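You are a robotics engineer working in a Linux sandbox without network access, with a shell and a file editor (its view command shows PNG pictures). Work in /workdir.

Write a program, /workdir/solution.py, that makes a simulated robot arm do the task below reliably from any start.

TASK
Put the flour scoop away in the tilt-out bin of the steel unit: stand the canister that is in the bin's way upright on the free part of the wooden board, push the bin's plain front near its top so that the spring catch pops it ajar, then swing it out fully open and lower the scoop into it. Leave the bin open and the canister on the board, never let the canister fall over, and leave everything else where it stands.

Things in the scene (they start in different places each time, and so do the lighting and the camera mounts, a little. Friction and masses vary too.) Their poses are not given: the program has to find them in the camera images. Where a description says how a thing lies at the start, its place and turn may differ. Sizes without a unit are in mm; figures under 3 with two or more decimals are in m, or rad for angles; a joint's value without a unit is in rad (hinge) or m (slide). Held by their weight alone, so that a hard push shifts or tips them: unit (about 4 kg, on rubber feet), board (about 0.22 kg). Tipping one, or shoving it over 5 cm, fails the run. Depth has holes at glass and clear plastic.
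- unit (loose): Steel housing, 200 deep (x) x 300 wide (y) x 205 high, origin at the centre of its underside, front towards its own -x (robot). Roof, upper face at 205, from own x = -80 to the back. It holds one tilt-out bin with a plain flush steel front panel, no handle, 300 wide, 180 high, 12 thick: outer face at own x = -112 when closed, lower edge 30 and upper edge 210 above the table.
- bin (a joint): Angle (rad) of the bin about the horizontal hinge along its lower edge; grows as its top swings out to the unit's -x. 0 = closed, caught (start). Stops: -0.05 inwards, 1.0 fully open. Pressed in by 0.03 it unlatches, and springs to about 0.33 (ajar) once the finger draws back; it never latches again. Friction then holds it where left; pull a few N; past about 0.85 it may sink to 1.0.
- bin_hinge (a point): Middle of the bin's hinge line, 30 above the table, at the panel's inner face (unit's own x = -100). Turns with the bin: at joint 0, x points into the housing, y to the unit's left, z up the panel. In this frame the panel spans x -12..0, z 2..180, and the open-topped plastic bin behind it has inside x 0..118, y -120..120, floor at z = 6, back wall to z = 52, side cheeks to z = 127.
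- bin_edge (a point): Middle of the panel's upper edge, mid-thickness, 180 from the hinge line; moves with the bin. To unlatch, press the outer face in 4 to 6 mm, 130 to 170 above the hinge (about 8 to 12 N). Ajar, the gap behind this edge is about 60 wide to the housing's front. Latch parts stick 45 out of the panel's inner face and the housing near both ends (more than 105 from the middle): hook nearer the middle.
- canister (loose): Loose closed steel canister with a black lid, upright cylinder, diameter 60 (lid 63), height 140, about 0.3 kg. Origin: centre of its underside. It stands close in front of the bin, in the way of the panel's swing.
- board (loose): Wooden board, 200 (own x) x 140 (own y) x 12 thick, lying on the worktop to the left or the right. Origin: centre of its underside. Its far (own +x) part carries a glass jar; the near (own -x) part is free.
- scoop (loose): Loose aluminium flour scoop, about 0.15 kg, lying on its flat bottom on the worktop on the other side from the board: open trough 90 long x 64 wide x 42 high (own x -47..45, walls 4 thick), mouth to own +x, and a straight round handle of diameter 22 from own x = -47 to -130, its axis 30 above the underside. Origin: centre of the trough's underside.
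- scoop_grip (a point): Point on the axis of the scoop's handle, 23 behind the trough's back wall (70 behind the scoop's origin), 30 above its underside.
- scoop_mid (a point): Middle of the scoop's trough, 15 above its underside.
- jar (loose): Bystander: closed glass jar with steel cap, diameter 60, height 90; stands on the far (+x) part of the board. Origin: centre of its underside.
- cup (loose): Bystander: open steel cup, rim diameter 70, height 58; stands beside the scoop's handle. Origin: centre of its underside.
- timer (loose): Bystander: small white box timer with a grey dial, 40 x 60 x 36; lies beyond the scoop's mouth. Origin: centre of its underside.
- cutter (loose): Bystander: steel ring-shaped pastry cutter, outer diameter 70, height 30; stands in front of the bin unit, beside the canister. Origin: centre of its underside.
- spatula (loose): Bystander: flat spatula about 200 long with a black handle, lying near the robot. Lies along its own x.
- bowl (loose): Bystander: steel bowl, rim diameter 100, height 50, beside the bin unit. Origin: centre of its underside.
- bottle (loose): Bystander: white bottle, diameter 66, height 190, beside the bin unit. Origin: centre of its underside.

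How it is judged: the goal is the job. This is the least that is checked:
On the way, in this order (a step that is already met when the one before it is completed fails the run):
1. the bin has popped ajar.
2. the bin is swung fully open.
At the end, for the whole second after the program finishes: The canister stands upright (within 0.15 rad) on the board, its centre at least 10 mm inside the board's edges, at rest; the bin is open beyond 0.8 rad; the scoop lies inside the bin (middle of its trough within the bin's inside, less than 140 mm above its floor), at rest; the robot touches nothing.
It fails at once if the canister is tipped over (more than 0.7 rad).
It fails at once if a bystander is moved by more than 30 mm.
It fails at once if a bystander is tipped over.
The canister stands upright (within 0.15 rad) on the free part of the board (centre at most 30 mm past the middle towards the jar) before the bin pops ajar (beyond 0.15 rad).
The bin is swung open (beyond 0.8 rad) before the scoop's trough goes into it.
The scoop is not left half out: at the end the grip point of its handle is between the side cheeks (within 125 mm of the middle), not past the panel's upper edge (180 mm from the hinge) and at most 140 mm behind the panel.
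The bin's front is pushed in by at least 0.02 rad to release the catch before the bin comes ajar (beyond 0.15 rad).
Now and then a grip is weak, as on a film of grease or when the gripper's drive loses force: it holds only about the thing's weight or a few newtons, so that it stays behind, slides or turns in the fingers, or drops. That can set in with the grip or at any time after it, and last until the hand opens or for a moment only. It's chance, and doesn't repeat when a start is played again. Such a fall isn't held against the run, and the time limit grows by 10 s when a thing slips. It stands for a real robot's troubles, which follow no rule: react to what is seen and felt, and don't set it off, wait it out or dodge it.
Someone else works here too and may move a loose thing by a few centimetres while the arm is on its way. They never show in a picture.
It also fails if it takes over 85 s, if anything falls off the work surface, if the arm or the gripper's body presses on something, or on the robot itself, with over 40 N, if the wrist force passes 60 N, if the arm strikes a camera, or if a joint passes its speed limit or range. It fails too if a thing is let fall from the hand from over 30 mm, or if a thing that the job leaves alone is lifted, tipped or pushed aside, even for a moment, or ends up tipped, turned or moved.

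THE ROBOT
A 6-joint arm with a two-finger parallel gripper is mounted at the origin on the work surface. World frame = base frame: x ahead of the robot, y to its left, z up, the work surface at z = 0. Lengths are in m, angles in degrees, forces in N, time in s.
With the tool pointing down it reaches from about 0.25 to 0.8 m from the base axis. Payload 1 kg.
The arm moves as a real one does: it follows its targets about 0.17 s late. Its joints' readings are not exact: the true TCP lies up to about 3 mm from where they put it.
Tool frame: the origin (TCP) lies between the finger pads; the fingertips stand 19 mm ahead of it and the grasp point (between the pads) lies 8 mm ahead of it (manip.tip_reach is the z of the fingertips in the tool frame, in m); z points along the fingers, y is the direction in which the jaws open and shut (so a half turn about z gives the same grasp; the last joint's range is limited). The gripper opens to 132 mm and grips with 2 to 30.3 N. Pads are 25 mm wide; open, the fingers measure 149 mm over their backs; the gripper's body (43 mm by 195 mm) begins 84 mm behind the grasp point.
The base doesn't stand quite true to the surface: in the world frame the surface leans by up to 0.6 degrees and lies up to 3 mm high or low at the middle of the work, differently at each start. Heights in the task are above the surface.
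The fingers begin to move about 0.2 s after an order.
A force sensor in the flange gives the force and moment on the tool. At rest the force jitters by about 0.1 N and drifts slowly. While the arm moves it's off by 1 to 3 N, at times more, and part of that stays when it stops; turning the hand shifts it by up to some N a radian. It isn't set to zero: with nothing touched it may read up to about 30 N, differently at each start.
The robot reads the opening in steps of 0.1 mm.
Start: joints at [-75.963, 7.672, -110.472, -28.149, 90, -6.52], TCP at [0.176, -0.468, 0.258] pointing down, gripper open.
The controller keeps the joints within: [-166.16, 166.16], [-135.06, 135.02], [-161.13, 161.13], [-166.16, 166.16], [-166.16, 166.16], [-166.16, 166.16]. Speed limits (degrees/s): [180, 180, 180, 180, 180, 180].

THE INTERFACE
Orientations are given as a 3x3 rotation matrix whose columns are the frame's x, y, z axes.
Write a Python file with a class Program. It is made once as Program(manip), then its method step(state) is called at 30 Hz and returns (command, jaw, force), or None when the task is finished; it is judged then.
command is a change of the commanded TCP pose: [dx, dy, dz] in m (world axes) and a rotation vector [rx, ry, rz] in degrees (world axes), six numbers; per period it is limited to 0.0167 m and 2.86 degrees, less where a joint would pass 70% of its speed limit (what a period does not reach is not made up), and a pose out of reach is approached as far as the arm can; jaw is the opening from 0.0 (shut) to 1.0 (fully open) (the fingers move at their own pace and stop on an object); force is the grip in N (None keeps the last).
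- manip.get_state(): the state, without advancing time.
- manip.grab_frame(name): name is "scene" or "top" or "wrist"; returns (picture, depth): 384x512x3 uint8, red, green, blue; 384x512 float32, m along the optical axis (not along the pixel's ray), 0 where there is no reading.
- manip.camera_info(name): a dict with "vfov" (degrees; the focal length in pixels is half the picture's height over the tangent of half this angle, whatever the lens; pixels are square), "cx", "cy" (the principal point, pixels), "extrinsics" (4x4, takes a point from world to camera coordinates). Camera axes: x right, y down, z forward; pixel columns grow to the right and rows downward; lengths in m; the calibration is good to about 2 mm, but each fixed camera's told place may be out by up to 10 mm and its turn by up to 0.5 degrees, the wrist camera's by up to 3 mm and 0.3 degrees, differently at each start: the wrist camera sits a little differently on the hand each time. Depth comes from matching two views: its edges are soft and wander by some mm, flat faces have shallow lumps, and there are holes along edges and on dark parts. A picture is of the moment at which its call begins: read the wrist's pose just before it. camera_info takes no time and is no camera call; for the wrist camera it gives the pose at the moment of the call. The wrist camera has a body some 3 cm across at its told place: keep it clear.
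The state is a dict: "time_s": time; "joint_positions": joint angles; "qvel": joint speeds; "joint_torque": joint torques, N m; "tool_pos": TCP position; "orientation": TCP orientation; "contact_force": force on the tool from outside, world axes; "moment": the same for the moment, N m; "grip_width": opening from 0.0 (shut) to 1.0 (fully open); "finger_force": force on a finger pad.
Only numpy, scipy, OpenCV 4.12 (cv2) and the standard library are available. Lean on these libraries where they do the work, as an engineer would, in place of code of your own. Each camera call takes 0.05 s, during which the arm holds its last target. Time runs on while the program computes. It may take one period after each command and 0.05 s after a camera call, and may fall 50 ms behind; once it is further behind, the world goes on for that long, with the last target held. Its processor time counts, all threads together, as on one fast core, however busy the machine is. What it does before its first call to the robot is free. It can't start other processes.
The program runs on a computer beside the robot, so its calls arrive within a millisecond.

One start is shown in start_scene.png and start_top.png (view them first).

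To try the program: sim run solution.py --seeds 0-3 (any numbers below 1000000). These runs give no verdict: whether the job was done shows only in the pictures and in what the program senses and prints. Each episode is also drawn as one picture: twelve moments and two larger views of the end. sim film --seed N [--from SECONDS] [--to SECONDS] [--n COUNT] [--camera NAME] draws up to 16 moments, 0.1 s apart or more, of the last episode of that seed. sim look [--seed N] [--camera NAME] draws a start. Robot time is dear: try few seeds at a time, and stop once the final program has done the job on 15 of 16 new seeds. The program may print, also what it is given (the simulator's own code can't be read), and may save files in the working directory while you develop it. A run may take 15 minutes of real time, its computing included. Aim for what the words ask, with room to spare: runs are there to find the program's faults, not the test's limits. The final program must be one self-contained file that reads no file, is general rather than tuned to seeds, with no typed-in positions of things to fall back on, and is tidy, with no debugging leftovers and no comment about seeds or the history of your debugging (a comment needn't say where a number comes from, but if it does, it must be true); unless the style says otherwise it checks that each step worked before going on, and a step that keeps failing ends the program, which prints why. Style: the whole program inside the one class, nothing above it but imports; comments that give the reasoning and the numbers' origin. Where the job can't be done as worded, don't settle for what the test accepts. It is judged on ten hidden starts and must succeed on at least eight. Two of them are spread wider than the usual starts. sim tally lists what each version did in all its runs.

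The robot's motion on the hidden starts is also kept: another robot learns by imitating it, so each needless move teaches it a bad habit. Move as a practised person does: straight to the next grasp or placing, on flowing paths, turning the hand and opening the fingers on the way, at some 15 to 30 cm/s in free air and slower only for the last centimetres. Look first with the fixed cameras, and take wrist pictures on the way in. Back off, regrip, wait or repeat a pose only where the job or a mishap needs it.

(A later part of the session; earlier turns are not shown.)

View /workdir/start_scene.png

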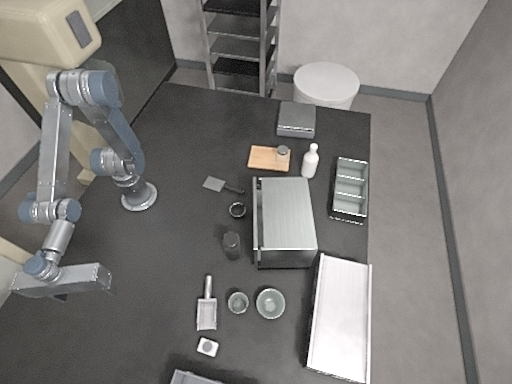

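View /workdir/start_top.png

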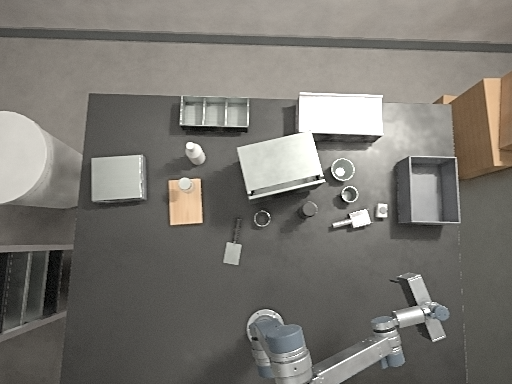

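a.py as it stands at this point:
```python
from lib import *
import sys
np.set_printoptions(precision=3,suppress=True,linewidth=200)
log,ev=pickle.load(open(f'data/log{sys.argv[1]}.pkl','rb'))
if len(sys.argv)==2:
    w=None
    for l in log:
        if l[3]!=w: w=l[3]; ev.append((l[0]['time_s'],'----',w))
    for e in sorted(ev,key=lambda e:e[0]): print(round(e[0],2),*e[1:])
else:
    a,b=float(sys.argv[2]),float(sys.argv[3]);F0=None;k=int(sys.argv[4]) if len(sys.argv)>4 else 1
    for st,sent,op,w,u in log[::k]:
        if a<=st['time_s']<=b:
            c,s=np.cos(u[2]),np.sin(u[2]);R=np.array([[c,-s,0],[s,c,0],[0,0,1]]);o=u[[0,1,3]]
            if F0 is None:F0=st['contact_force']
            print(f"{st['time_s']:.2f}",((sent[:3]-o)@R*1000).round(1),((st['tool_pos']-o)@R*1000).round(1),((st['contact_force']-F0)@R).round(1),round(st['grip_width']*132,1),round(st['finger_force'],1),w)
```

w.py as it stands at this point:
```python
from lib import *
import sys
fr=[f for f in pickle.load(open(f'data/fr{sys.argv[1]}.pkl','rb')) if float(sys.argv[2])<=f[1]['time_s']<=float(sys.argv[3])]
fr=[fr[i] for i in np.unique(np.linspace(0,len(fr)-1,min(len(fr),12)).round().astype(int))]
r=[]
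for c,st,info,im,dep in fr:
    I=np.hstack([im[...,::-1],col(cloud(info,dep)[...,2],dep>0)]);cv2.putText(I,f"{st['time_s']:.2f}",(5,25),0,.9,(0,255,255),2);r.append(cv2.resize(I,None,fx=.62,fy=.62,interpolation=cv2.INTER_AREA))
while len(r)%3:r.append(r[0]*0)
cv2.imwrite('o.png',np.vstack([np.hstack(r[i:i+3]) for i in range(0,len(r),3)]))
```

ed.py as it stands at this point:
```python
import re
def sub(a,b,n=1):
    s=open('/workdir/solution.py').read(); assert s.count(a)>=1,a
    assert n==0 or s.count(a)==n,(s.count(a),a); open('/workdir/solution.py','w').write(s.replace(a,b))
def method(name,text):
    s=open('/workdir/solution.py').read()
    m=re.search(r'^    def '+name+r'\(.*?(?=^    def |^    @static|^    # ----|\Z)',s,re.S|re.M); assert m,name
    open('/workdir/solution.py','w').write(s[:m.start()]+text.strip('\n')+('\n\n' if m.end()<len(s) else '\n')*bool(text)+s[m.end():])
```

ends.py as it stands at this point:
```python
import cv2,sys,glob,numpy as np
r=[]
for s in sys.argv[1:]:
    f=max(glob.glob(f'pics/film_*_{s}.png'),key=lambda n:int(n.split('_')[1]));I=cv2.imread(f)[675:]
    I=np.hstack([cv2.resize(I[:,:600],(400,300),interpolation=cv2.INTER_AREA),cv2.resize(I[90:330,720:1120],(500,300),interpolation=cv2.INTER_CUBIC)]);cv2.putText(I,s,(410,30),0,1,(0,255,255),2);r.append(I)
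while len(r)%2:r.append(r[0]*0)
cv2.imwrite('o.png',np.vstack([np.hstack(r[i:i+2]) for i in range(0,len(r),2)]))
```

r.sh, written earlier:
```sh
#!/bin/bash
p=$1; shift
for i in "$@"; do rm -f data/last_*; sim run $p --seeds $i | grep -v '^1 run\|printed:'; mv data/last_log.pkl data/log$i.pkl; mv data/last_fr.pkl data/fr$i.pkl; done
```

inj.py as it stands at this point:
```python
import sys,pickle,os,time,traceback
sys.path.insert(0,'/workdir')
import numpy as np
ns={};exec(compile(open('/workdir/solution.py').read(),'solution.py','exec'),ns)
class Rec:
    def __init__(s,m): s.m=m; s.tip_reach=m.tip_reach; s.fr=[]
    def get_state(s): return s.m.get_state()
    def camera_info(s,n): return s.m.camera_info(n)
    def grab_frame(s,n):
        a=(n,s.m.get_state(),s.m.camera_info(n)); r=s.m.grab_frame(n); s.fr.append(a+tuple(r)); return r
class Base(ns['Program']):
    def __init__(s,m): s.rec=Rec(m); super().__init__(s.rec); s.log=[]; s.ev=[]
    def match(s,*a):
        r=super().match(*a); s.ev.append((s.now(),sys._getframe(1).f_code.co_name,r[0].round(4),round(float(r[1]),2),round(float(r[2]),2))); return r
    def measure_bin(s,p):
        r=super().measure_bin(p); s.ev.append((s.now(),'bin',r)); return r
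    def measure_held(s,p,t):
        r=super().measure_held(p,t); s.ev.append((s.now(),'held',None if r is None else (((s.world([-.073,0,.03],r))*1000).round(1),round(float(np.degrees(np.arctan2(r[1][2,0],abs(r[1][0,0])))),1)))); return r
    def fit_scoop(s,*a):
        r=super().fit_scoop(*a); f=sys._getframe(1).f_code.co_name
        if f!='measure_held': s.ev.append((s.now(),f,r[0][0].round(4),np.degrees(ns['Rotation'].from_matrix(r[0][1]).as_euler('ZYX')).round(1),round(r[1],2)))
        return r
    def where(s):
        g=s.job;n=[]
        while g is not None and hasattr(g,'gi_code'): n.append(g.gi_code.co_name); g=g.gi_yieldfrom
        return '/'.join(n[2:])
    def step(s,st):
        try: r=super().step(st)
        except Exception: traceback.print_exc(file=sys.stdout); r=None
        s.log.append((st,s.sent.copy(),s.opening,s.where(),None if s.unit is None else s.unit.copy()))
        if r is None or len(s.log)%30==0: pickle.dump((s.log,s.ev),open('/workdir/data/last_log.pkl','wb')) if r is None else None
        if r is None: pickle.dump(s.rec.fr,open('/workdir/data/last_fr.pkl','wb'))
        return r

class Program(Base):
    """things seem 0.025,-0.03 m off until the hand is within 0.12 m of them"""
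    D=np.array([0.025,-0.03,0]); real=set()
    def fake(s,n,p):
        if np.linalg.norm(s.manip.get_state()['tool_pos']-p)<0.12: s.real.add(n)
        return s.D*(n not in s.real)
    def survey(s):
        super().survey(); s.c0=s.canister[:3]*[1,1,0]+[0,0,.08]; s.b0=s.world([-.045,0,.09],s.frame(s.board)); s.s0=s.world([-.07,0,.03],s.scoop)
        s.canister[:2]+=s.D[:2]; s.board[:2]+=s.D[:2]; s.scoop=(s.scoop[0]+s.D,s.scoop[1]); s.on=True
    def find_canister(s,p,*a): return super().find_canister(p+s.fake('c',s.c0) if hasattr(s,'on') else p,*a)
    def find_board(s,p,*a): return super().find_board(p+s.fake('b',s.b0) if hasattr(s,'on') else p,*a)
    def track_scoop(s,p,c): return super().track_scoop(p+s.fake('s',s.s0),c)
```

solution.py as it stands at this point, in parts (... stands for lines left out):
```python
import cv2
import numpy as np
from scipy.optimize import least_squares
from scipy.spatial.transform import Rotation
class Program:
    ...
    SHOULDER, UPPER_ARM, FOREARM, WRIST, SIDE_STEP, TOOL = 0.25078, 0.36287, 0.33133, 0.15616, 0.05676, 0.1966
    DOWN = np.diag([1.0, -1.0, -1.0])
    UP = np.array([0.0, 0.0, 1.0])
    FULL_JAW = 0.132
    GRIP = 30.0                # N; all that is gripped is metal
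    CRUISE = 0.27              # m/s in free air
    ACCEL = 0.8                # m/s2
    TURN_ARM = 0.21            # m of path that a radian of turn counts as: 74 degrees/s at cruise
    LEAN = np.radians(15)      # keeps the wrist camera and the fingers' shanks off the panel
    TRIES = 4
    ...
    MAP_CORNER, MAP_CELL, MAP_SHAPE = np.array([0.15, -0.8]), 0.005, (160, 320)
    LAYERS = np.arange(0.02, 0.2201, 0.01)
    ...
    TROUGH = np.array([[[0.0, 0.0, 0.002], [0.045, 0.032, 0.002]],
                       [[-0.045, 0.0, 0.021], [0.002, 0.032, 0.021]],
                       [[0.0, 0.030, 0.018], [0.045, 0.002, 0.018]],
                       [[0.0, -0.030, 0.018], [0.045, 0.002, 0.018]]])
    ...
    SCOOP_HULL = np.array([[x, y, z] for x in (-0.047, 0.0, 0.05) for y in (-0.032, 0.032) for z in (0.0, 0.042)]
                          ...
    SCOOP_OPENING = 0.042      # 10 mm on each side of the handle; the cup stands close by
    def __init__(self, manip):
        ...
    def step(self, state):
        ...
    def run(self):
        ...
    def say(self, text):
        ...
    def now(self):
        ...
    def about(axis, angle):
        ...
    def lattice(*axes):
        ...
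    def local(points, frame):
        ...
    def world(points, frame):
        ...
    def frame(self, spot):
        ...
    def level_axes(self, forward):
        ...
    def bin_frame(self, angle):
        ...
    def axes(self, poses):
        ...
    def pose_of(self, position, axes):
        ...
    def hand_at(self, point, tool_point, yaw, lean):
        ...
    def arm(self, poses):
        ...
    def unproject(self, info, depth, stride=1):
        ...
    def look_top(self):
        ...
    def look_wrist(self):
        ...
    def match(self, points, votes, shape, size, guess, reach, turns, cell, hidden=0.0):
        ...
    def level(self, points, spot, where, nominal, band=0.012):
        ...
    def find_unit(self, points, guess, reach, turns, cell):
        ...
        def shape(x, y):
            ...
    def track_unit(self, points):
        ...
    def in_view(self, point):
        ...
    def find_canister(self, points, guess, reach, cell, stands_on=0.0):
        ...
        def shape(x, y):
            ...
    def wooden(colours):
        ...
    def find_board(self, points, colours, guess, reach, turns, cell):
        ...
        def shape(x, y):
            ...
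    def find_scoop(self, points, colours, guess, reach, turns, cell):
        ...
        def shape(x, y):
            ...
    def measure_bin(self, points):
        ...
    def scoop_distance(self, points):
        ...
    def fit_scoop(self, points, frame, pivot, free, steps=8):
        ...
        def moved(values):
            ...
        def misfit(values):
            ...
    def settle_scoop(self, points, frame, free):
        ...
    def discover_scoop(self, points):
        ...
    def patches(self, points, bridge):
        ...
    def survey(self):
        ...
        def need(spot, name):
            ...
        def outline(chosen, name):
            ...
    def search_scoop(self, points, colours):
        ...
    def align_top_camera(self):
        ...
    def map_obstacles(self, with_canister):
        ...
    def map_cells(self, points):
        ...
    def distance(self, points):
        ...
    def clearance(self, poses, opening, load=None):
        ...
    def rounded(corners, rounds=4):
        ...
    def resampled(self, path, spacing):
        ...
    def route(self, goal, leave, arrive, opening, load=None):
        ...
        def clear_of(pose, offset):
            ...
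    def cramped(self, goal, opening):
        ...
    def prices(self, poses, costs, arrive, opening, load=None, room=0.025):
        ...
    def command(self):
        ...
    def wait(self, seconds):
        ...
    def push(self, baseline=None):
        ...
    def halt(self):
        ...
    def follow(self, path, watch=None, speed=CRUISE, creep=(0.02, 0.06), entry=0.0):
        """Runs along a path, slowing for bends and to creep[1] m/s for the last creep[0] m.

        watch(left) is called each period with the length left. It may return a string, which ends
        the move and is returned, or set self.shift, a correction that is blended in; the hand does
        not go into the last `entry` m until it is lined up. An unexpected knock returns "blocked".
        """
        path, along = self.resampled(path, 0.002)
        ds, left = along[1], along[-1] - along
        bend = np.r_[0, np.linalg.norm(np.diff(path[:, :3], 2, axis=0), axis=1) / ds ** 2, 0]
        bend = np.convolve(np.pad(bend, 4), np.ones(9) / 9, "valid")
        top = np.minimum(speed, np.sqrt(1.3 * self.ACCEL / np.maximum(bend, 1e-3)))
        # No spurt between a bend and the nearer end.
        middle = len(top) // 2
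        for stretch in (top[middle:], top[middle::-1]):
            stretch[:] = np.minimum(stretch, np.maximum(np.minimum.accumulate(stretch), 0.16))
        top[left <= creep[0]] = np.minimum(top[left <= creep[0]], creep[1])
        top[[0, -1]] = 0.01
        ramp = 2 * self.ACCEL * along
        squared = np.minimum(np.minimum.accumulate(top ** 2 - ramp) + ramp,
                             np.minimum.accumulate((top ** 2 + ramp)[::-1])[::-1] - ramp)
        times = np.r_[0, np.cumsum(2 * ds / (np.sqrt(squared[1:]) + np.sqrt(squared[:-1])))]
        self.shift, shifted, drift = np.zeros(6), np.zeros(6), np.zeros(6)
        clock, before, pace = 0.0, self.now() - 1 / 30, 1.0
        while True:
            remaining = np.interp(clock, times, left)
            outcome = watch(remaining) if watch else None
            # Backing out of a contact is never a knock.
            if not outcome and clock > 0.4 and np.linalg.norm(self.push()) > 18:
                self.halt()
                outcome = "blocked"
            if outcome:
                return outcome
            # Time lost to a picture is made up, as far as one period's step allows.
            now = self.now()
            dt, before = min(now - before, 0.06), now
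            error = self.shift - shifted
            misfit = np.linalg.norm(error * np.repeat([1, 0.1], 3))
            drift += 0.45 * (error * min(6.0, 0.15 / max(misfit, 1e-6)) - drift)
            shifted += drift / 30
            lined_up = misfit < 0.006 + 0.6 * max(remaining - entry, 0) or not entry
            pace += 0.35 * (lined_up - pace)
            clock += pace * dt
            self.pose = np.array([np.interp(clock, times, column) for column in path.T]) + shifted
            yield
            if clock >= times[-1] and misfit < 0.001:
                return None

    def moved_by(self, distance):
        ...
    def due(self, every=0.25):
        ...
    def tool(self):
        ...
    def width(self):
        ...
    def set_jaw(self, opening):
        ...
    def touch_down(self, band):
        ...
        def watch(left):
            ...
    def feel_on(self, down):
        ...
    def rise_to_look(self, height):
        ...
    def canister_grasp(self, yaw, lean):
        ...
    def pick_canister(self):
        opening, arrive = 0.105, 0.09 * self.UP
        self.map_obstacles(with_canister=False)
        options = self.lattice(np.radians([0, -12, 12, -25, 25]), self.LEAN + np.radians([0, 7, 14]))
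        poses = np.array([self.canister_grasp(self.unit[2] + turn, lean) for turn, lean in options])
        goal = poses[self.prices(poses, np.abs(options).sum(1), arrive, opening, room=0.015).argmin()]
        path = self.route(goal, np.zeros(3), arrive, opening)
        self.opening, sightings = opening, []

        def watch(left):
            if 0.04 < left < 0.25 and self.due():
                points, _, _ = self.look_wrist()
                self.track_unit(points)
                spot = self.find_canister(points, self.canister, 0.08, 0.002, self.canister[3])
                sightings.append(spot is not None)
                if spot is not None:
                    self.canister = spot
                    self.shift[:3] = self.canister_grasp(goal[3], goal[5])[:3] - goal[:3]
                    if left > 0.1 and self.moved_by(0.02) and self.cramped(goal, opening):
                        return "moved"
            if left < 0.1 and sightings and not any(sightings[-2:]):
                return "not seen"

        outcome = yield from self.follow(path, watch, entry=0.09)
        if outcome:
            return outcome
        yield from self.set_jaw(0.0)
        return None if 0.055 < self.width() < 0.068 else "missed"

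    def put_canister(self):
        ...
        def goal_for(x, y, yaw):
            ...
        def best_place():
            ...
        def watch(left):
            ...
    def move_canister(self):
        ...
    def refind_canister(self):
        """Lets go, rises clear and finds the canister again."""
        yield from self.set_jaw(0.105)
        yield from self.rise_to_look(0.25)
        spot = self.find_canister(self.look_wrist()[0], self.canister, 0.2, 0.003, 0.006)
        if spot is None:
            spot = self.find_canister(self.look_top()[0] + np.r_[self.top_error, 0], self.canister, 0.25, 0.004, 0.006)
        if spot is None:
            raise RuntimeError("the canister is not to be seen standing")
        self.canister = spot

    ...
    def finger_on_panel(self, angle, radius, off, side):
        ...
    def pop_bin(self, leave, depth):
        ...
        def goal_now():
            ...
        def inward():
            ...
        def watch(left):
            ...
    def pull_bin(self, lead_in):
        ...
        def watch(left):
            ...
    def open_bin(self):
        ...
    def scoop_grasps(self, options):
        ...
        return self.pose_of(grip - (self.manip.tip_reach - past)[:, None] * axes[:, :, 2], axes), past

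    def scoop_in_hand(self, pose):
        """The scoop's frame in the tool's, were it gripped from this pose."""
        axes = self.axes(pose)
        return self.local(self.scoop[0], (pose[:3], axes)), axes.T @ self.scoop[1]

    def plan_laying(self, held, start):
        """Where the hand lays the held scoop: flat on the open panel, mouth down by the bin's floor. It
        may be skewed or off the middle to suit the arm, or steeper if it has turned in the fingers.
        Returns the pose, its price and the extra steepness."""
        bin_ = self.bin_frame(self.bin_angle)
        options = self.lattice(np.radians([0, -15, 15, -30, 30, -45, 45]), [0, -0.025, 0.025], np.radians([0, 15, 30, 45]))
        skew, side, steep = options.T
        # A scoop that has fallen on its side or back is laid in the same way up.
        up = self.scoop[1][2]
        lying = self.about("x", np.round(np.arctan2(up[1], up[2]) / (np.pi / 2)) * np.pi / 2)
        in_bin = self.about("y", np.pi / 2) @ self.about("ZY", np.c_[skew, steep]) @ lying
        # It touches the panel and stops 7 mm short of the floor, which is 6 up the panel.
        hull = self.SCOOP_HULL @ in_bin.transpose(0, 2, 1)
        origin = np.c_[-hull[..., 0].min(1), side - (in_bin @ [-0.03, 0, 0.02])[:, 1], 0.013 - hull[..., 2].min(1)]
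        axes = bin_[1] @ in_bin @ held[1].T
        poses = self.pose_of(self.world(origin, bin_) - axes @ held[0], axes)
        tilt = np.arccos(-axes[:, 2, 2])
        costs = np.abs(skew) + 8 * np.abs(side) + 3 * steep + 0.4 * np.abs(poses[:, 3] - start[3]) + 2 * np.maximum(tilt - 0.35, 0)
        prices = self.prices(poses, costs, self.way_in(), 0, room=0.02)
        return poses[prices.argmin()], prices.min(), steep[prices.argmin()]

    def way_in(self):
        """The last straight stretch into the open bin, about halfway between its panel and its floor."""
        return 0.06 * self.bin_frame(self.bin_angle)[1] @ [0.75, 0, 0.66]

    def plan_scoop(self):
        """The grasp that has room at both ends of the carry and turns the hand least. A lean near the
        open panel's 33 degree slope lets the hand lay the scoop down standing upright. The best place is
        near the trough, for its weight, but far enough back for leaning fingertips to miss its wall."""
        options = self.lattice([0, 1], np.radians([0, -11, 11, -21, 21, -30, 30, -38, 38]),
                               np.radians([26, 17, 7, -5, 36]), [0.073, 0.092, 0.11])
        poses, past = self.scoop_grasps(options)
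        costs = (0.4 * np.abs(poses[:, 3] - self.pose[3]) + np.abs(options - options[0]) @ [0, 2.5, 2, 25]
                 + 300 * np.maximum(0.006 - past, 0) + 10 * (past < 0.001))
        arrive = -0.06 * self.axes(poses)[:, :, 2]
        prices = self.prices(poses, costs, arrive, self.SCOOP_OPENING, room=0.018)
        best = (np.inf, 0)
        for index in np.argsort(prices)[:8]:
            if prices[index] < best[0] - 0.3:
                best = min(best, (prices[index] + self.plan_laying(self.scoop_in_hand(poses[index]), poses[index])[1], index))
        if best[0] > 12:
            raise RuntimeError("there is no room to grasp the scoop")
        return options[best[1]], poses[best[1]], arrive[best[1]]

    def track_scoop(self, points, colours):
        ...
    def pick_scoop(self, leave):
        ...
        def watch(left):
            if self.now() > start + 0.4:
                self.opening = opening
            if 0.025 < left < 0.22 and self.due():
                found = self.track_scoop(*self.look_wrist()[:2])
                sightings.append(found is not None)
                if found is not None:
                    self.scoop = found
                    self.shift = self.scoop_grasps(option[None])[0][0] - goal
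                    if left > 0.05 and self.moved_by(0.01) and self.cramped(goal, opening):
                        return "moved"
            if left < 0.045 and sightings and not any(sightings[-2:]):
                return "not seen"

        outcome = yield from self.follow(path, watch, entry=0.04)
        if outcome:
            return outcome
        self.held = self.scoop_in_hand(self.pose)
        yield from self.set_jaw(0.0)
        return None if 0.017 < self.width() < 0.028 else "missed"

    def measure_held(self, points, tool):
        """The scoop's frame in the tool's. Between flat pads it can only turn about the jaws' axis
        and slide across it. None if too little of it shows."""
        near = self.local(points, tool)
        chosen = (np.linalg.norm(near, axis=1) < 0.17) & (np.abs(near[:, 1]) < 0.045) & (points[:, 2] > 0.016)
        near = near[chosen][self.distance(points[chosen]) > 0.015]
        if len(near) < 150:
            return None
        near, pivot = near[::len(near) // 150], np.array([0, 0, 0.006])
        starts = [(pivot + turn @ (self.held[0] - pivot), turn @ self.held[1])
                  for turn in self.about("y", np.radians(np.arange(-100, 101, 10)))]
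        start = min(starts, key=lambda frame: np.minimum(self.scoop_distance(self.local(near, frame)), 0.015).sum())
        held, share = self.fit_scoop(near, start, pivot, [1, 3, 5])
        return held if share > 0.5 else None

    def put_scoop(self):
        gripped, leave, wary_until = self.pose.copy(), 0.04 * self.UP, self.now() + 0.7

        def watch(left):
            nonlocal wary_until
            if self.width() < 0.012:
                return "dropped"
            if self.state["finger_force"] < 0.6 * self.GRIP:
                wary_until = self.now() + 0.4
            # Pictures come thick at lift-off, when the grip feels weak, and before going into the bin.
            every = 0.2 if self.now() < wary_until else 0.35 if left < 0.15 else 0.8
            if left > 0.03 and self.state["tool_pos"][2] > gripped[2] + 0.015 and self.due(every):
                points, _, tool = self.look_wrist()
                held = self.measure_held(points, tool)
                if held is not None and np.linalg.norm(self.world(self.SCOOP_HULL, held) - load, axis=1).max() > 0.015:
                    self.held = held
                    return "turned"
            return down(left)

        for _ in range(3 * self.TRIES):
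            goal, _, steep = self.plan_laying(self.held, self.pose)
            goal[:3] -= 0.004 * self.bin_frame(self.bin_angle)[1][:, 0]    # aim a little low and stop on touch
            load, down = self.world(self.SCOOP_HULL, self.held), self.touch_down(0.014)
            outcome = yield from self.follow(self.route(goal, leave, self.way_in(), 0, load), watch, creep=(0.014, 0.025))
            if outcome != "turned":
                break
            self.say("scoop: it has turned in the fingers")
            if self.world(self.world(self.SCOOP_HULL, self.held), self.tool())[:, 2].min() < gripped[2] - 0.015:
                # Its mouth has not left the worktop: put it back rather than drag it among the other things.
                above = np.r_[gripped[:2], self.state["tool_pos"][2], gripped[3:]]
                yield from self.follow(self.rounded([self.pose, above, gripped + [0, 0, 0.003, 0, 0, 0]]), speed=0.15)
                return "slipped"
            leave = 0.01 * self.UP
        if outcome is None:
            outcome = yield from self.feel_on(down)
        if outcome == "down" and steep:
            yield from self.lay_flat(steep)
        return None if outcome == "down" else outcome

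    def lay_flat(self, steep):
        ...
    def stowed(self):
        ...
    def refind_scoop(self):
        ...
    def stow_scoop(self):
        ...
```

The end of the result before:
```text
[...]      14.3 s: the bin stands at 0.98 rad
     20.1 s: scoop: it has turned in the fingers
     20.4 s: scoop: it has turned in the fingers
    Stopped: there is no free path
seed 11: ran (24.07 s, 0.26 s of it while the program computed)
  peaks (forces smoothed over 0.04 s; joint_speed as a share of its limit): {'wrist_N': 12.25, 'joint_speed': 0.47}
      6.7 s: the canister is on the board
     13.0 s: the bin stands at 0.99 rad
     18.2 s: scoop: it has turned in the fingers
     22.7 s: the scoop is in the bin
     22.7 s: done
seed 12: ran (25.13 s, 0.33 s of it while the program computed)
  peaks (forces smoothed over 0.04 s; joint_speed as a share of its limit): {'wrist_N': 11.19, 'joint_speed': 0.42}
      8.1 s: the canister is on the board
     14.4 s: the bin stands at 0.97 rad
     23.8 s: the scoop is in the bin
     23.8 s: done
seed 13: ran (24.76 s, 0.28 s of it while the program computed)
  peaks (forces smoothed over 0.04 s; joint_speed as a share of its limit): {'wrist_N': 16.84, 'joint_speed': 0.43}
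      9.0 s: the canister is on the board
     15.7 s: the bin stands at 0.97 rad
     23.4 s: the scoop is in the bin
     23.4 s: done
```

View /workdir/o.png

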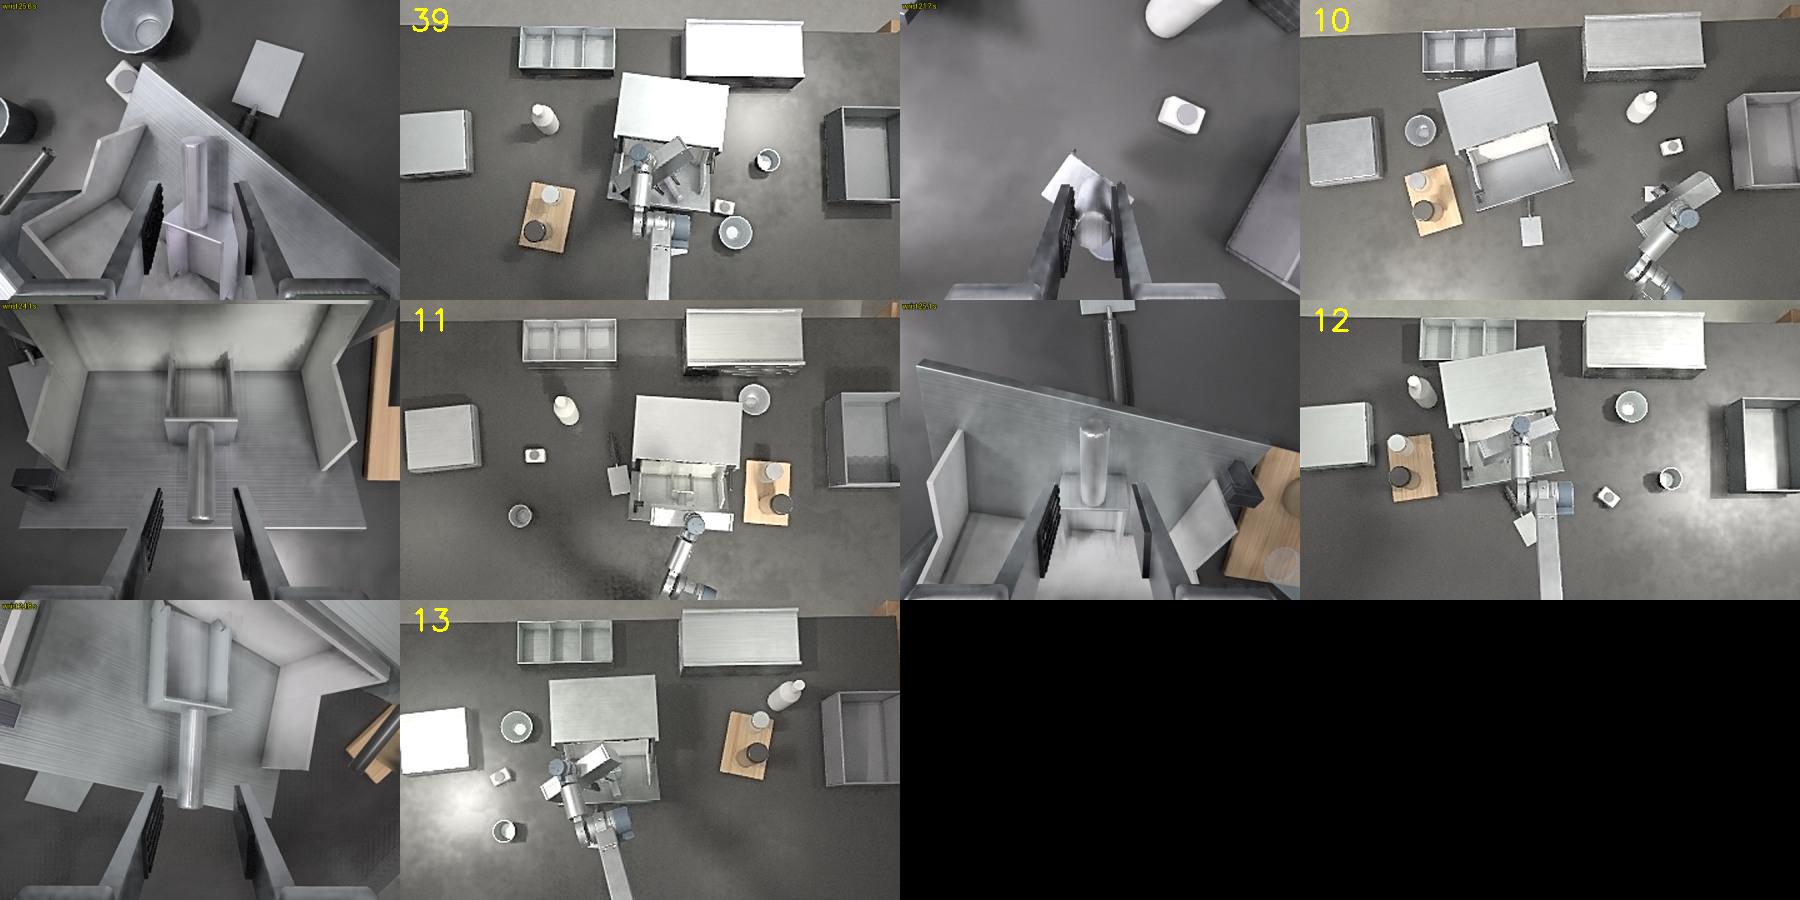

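```bash
cd /workdir; python3 a.py 10 | tail -12; python3 a.py 11 | tail -22;  python3 - <<'E'
import pickle,numpy as np
log,ev=pickle.load(open('data/log13.pkl','rb'));F=np.array([l[0]['contact_force'] for l in log])
d=np.linalg.norm(F[10:]-F[:-10],axis=1);print([(round(log[k+10][0]['time_s'],2),round(d[k]),log[k+10][3]) for k in np.flatnonzero(d>11)])
E
python3 a.py 13 | sed -n 6,24p; python3 w.py 10 18.5 22; sim film --seed 11 --from 17.5 --to 23 --n 12
```

View /workdir/o.png

```text
17.29 settle_scoop [ 0.498 -0.433 -0.004] [37.9  0.   0. ] 0.96
17.57 find_scoop [ 0.5   -0.435  0.662] 0.82 0.88
17.57 settle_scoop [ 0.498 -0.434 -0.004] [37.8  0.   0. ] 0.96
18.11 ---- pick_scoop/set_jaw/wait
18.41 ---- pick_scoop/set_jaw
18.48 ---- put_scoop/follow
18.89 held (array([16.4, -0. , 15.5]), 25.1)
19.11 held (array([16.3, -0. , 15.3]), 24.7)
19.93 held (array([17.1, -0. , 15.9]), 25.0)
20.14 held (array([ 7.5, -0. , 27. ]), 60.6)
20.31 ---- 
20.36 held (array([-26.2,  -0. ,  27.5]), 39.3)
15.44 settle_scoop [ 0.455  0.31  -0.009] [23.  0.  0.] 0.96
15.72 find_scoop [0.455 0.31  0.402] 0.79 0.89
15.72 settle_scoop [ 0.455  0.31  -0.009] [22.9  0.   0. ] 0.98
16.16 ---- pick_scoop/set_jaw/wait
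16.46 ---- pick_scoop/set_jaw
16.52 ---- put_scoop/follow
16.94 held (array([ 0.3, -0. ,  7.1]), 26.3)
17.16 held (array([ 1.2, -0. ,  7.4]), 25.7)
17.98 held (array([ 1.2, -0. ,  7.5]), 25.7)
18.19 held (array([-0.9, -0. ,  8.7]), 42.4)
18.41 held (array([-0.8, -0. ,  8.5]), 42.1)
19.23 held (array([-0.7, -0. ,  8.7]), 42.8)
20.04 held (array([-0.9, -0. ,  8.5]), 42.7)
20.43 held (array([-0.6, -0. ,  8.9]), 42.8)
20.77 held (array([-1.2, -0. ,  8.3]), 42.2)
21.57 ---- put_scoop/feel_on
21.64 ---- refind_scoop/set_jaw/wait
21.94 ---- refind_scoop/set_jaw
21.98 ---- refind_scoop/rise_to_look/follow
22.57 ---- refind_scoop/rise_to_look/wait
22.68 ---- 
22.73 settle_scoop [ 0.452 -0.101  0.054] [-5.3 31.8  2.6] 0.96
[(3.64, 12, 'pick_canister/follow'), (3.67, 17, 'pick_canister/follow'), (3.71, 18, 'pick_canister/follow'), (4.08, 14, 'pick_canister/follow'), (4.11, 17, 'pick_canister/follow'), (4.14, 18, 'pick_canister/follow'), (8.79, 11, 'put_canister/set_jaw/wait'), (12.68, 12, 'pop_bin'), (12.74, 11, 'pop_bin'), (12.78, 11, 'pop_bin'), (12.81, 12, 'pop_bin'), (12.84, 12, 'pop_bin'), (12.91, 12, 'pop_bin'), (13.24, 12, 'pull_bin/follow'), (13.28, 12, 'pull_bin/follow'), (13.31, 13, 'pull_bin/follow'), (13.34, 12, 'pull_bin/follow'), (13.38, 11, 'pull_bin/follow'), (13.41, 13, 'pull_bin/follow'), (13.44, 11, 'pull_bin/follow')]
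0.26 find_scoop [0.433 0.391 0.733] 0.78 0.79
2.62 find_canister [0.49 0.07 0.  ] 0.46 0.96
2.91 find_canister [0.496 0.076 0.   ] 0.69 0.86
3.19 find_canister [0.492 0.072 0.   ] 0.81 0.87
3.48 find_canister [0.468 0.104 0.   ] 0.94 0.77
3.76 find_canister [0.468 0.108 0.   ] 0.94 0.83
4.04 find_canister [0.464 0.106 0.   ] 0.98 0.75
4.64 ---- pick_canister/set_jaw/wait
4.94 ---- pick_canister/set_jaw
5.11 ---- put_canister/follow
5.86 find_board [ 0.611 -0.365  5.821] 0.0 0.0
6.58 find_board [ 0.612 -0.361  5.978] 0.07 0.97
6.99 find_board [ 0.617 -0.358  6.03 ] 0.72 0.97
7.31 find_board [ 0.597 -0.334  6.083] 0.78 0.95
7.62 find_board [ 0.597 -0.334  6.03 ] 0.58 0.98
8.56 ---- put_canister/feel_on
8.59 ---- put_canister/set_jaw/wait
8.89 ---- put_canister/set_jaw
8.96 ---- pop_bin/follow
picture: /workdir/pics/part_1_11.png
```

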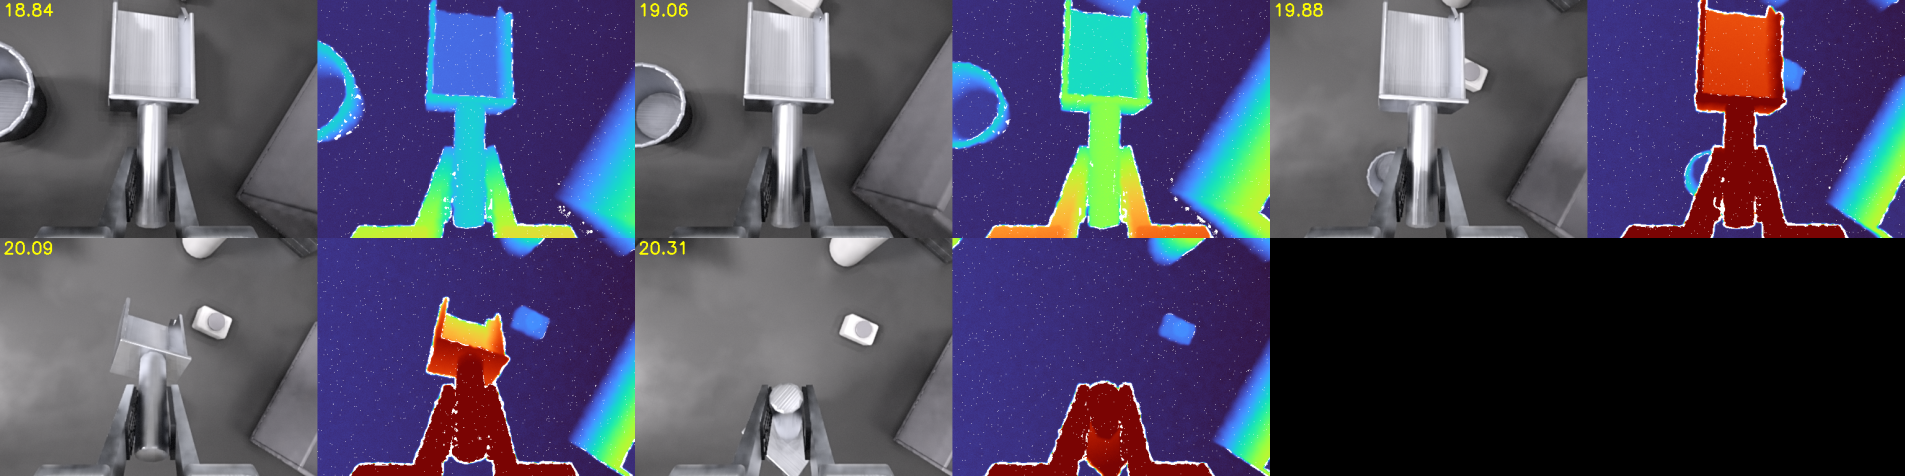

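```bash
cd /workdir; cat > e11.py <<'E'
from ed import *
sub("opening, arrive = 0.105, 0.09 * self.UP","opening, arrive = self.FULL_JAW, 0.09 * self.UP")
sub("yield from self.set_jaw(0.105)","yield from self.set_jaw(self.FULL_JAW)")
sub("if 0.04 < left < 0.25 and self.due():","if 0.04 < left < 0.23 and self.due(0.2):")
sub("if 0.025 < left < 0.22 and self.due():","if 0.025 < left < 0.19 and self.due(0.2):")
sub('''            drift += 0.45 * (error * min(6.0, 0.15 / max(misfit, 1e-6)) - drift)
            shifted += drift / 30
            lined_up = misfit < 0.006 + 0.6 * max(remaining - entry, 0) or not entry
            pace += 0.35 * (lined_up - pace)
            clock += pace * dt
''','''            lined_up = misfit < 0.006 + 0.6 * max(remaining - entry, 0) or not entry
            too_deep = remaining < entry - 0.01 and misfit > 0.015 and clock > 0
            drift += 0.45 * (error * min(6.0, 0.15 / max(misfit, 1e-6)) * (not too_deep) - drift)
            shifted += drift / 30
            pace += 0.35 * ((-1 if too_deep else lined_up) - pace)
            clock = min(clock + pace * dt, times[-1])
''')
sub('''not go into the last `entry` m until it is lined up.''','''not go into the last `entry` m until it is lined up, and backs out of them for a large one.
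       ''')
method('plan_laying','''
    def plan_laying(self, held, start):
        """Where the hand lays the held scoop, and the price of it: flat on the open panel, mouth down by the
        bin's floor, skewed or off the middle if that suits the arm. A scoop that has swung down in the
        fingers is stood on its mouth instead, with the hand leaning much as it does now."""
        bin_ = self.bin_frame(self.bin_angle)
        skews = np.radians([0, -15, 15, -30, 30, -45, 45])
        # A scoop that has fallen on its side or back is laid in the same way up.
        up = self.scoop[1][2]
        lying = self.about("x", np.round(np.arctan2(up[1], up[2]) / (np.pi / 2)) * np.pi / 2)
        flat = bin_[1] @ self.about("y", np.pi / 2) @ self.about("z", skews) @ lying @ held[1].T
        skew, flip, lean = self.lattice(skews[:5], [0, np.pi], np.radians([0, -15, 15, -30, 30])).T
        stood = self.axes(np.c_[np.zeros((len(skew), 3)), self.unit[2] + flip + skew, 0 * skew, start[5] + lean])
        axes = np.tile(np.concatenate([flat, stood]), (3, 1, 1))
        side = np.repeat([0, -0.025, 0.025], len(axes) // 3)
        costs = np.tile(np.r_[np.abs(skews), 1 + np.abs(skew) + 2 * np.abs(lean)], 3) + 8 * np.abs(side)

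        # It touches the panel and stops 7 mm short of the floor, which is 6 up the panel;
        # stood on its mouth it keeps further off, to clear the roof.
        in_bin = bin_[1].T @ axes @ held[1]
        steep = -in_bin[:, 0, 0]
        hull = self.SCOOP_HULL @ in_bin.transpose(0, 2, 1)
        origin = np.c_[-hull[..., 0].min(1), side - (in_bin @ [-0.03, 0, 0.02])[:, 1], 0.013 + 0.03 * steep - hull[..., 2].min(1)]
        poses = self.pose_of(self.world(origin, bin_) - axes @ held[0], axes)
        costs += (0.4 * np.abs(poses[:, 3] - start[3]) + 2 * np.maximum(np.arccos(-axes[:, 2, 2]) - 0.35, 0) + steep
                  + 10 * ((steep < -0.05) | (in_bin[:, 2, 0] > -0.3)))
        prices = self.prices(poses, costs, self.way_in(), 0, room=0.02)
        return poses[prices.argmin()], prices.min()
''')
sub("goal, _, steep = self.plan_laying(self.held, self.pose)","goal = self.plan_laying(self.held, self.pose)[0]")
sub('''        if outcome == "down" and steep:
            yield from self.lay_flat(steep)
''','''        if outcome == "down":
            yield from self.lay_flat()
''')
method('lay_flat','''
    def lay_flat(self):
        """If the scoop stands on its mouth, lowers its handle to the panel, letting it turn in a light
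        grip while its mouth slides down to the floor."""
        bin_, tool = self.bin_frame(self.bin_angle), self.tool()
        hull = self.local(self.world(self.world(self.SCOOP_HULL, self.held), tool), bin_)
        mouth, hand = hull[hull[:, 0].argmin()], self.local(tool[0], bin_)
        steep = np.arcsin(-(tool[1] @ self.held[1][:, 0]) @ bin_[1][:, 0])
        if steep < 0.2:
            return
        self.force = 5.0
        share = np.linspace(0, 1, 8)
        arc = mouth + self.about("y", -share * (steep - 0.1)) @ (hand - mouth)
        arc[:, 2] -= share ** 2 * max(mouth[2] - 0.02, 0)
        path = np.tile(self.pose, (len(share), 1))
        path[:, :3] += self.world(arc, bin_) - tool[0]
        yield from self.follow(path, speed=0.1)
''')
method('measure_held','''
    def measure_held(self, points, tool):
        """The scoop's frame in the tool's, or None if too little of it shows. In a weak grip it swings
        about the jaws' axis, rolls about its handle and slides."""
        near = self.local(points, tool)
        chosen = (np.linalg.norm(near, axis=1) < 0.17) & (np.abs(near[:, 1]) < 0.045) & (points[:, 2] > 0.016)
        near = near[chosen][self.distance(points[chosen]) > 0.015]
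        if len(near) < 150:
            return None
        near, pivot, on_handle = near[::len(near) // 120], np.array([0, 0, 0.006]), np.array([0, 0, 0.030])
        held, share = self.fit_scoop(near, self.held, pivot, [1, 3, 5])
        if share > 0.8:
            return held
        swing, roll = self.lattice(np.radians(np.arange(-120, 121, 12)), np.radians([0, -30, 30, -60, 60])).T
        swings = self.about("y", swing)
        axes = swings @ self.held[1] @ self.about("x", roll)
        origins = pivot + swings @ (self.world(on_handle, self.held) - pivot) - axes @ on_handle
        best = np.minimum(self.scoop_distance((near - origins[:, None]) @ axes), 0.015).sum(1).argmin()
        other, other_share = self.fit_scoop(near, (origins[best], axes[best]), pivot, [0, 1, 2, 3, 5])
        if other_share > share + 0.15:
            held, share = other, other_share
        return held if share > 0.55 else None
''')
sub('''            if self.world(self.world(self.SCOOP_HULL, self.held), self.tool())[:, 2].min() < gripped[2] - 0.015:
''','''            lowest = self.world(self.world(self.SCOOP_HULL, self.held), self.tool())[:, 2].min()
            if lowest < gripped[2] - 0.01 and np.linalg.norm(self.state["tool_pos"][:2] - gripped[:2]) < 0.04:
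''')
sub('''                return "slipped"
''','''                return "slipped"
            yield from self.wait(0.3)                                  # let it finish its swing
            points, _, tool = self.look_wrist()
            self.held = self.measure_held(points, tool) or self.held
            if self.width() < 0.012:
                return "dropped"
''')
E
python3 e11.py; OMP_NUM_THREADS=1 python3 t2.py 0 48 | sed 's/ [0-9]*ms//g' | cut -d'|' -f1,5- | awk 'NR%3==0 || /!!/'
python3 mk.py weak put_scoop 1.4 9 2;  ./r.sh inj.py 10 8| grep -v drawn
python3 mk.py drop put_scoop 1.2;  ./r.sh inj.py 15| grep -v drawn
python3 mk.py drop put_scoop 1.9;  ./r.sh inj.py 16| grep -v drawn
python3 mk.py drop put_scoop 2.4;  ./r.sh inj.py 17| grep -v drawn
python3 mk.py weak put_scoop 0 9 2;  ./r.sh inj.py 19| grep -v drawn; python3 ends.py 10 8 15 16 17 19
```

View /workdir/o.png

```text
2 L0.61 z0.26 g74/74 | GR[ 0  0 26 73] | L0.54 z0.20 g31/77 | [-117 -105   84   12] | L0.70 z0.29 g20/20 | [ 0  0 -7]
5 L0.74 z0.26 g77/77 | GR[ 0  0 26 73] | L0.69 z0.21 g31/70 | [ -84  -28  111 -129] | L0.84 z0.34 g15/15 | [ 0  0 -7]
8 L0.69 z0.26 g78/78 | GR[ 1  0 26 73] | L0.51 z0.21 g32/32 | [-84 -30  68 -55] | L0.66 z0.29 g18/18 | [154  16   3]
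11 L0.51 z0.26 g75/75 | GR[ 0  0 26 73] | L0.60 z0.25 g33/75 | [-135 -123   85    9] | L0.69 z0.29 g20/20 | [ 0  0 -7]
14 L0.71 z0.26 g69/70 | GR[  0 -30  17  73] | L0.65 z0.28 g27/27 | [-53   7 104 138] | L0.69 z0.34 g11/20 | [ 29 -17 -16]
17 L0.64 z0.26 g78/78 | GR[ 0  0 26 73] | L0.60 z0.20 g31/83 | [-107  -79   67   62] | L0.72 z0.29 g20/20 | [ 0  0 -7]
20 L0.52 z0.26 g78/78 | GR[  1 -11   7  73] | L0.53 z0.22 g24/34 | [-58 -18  97 -27] | L0.66 z0.29 g20/20 | [-162    1   24]
23 L0.64 z0.26 g73/73 | GR[ 1  0 26 73] | L0.63 z0.21 g31/67 | [-58  -2  89  -2] | L0.70 z0.29 g20/20 | [154  16   3]
26 L0.72 z0.26 g68/70 | GR[ 0  0 26 73] | L0.70 z0.21 g31/71 | [-92 -53 116 -91] | L0.86 z0.34 g16/16 | [ 0  0 -7]
29 L0.63 z0.26 g63/63 | GR[  0 -21  17  73] | L0.58 z0.20 g26/52 | [ -87  -73  111 -102] | L0.72 z0.30 g15/15 | [ 24 -10 -15]
32 L0.78 z0.26 g57/57 | GR[ 0  0 26 73] | L0.72 z0.20 g30/66 | [ -95  -45  115 -108] | L0.82 z0.29 g20/20 | [ 0  0 -7]
35 L0.71 z0.26 g78/78 | GR[ 1  0 26 73] | L0.57 z0.21 g31/38 | [-90 -37  66 -63] | L0.65 z0.26 g18/18 | [-167   -8    6]
38 L0.67 z0.26 g68/68 | GR[ 1  0 26 73] | L0.52 z0.20 g29/67 | [-88 -18  95   9] | L0.59 z0.26 g16/16 | [167   8   6]
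41 L0.65 z0.26 g78/78 | GR[ 0  0 26 73] | L0.51 z0.20 g32/69 | [-110  -39  109 -135] | L0.63 z0.29 g18/18 | [ 0  0 -7]
44 L0.69 z0.26 g68/73 | GR[ 0  0 26 73] | L0.65 z0.20 g27/57 | [ -95  -36  112 -124] | L0.76 z0.29 g20/20 | [ 0  0 -7]
47 L0.63 z0.26 g82/82 | GR[ 1  0 26 73] | L0.44 z0.21 g29/35 | [-101  -54  116   83] | L0.59 z0.26 g18/18 | [-154  -16    3]
seed 10: ran (28.65 s, 0.23 s of it while the program computed)
  peaks (forces smoothed over 0.04 s; joint_speed as a share of its limit): {'wrist_N': 40.86, 'joint_speed': 0.35}
      8.1 s: the canister is on the board
     14.4 s: the bin stands at 0.99 rad
     20.3 s: scoop: it has turned in the fingers
     20.9 s: scoop: it has turned in the fingers
     23.0 s: scoop: it has turned in the fingers
     24.2 s: scoop: it has turned in the fingers
     27.3 s: the scoop is in the bin
     27.3 s: done
seed 8: ran (25.89 s, 0.28 s of it while the program computed)
  peaks (forces smoothed over 0.04 s; joint_speed as a share of its limit): {'wrist_N': 11.73, 'joint_speed': 0.4}
      7.8 s: the canister is on the board
     14.1 s: the bin stands at 0.98 rad
     19.2 s: scoop: it has turned in the fingers
     23.4 s: scoop: no support felt
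     24.5 s: the scoop is in the bin
     24.5 s: done
seed 15: ran (29.52 s, 0.39 s of it while the program computed)
  peaks (forces smoothed over 0.04 s; joint_speed as a share of its limit): {'wrist_N': 11.47, 'joint_speed': 0.42}
      7.6 s: the canister is on the board
     13.8 s: the bin stands at 0.97 rad
     19.8 s: scoop: it has turned in the fingers
     20.1 s: scoop: dropped
     28.1 s: the scoop is in the bin
     28.1 s: done
seed 16: ran (23.02 s, 0.27 s of it while the program computed)
  peaks (forces smoothed over 0.04 s; joint_speed as a share of its limit): {'wrist_N': 11.87, 'joint_speed': 0.27}
      8.3 s: the canister is on the board
     15.0 s: the bin stands at 0.98 rad
     20.6 s: scoop: it has turned in the fingers
     20.9 s: scoop: dropped
     21.7 s: the scoop is in the bin
     21.7 s: done
seed 17: ran (22.87 s, 0.34 s of it while the program computed)
  peaks (forces smoothed over 0.04 s; joint_speed as a share of its limit): {'wrist_N': 11.28, 'joint_speed': 0.25}
      7.6 s: the canister is on the board
     14.1 s: the bin stands at 0.96 rad
     20.8 s: scoop: dropped
     21.5 s: the scoop is in the bin
     21.5 s: done
seed 19: ran (29.11 s, 0.39 s of it while the program computed)
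  peaks (forces smoothed over 0.04 s; joint_speed as a share of its limit): {'wrist_N': 11.78, 'joint_speed': 0.31}
      8.6 s: the canister is on the board
     15.2 s: the bin stands at 0.98 rad
     19.0 s: scoop: it has turned in the fingers
     19.7 s: scoop: slipped
     27.7 s: the scoop is in the bin
     27.7 s: done
```

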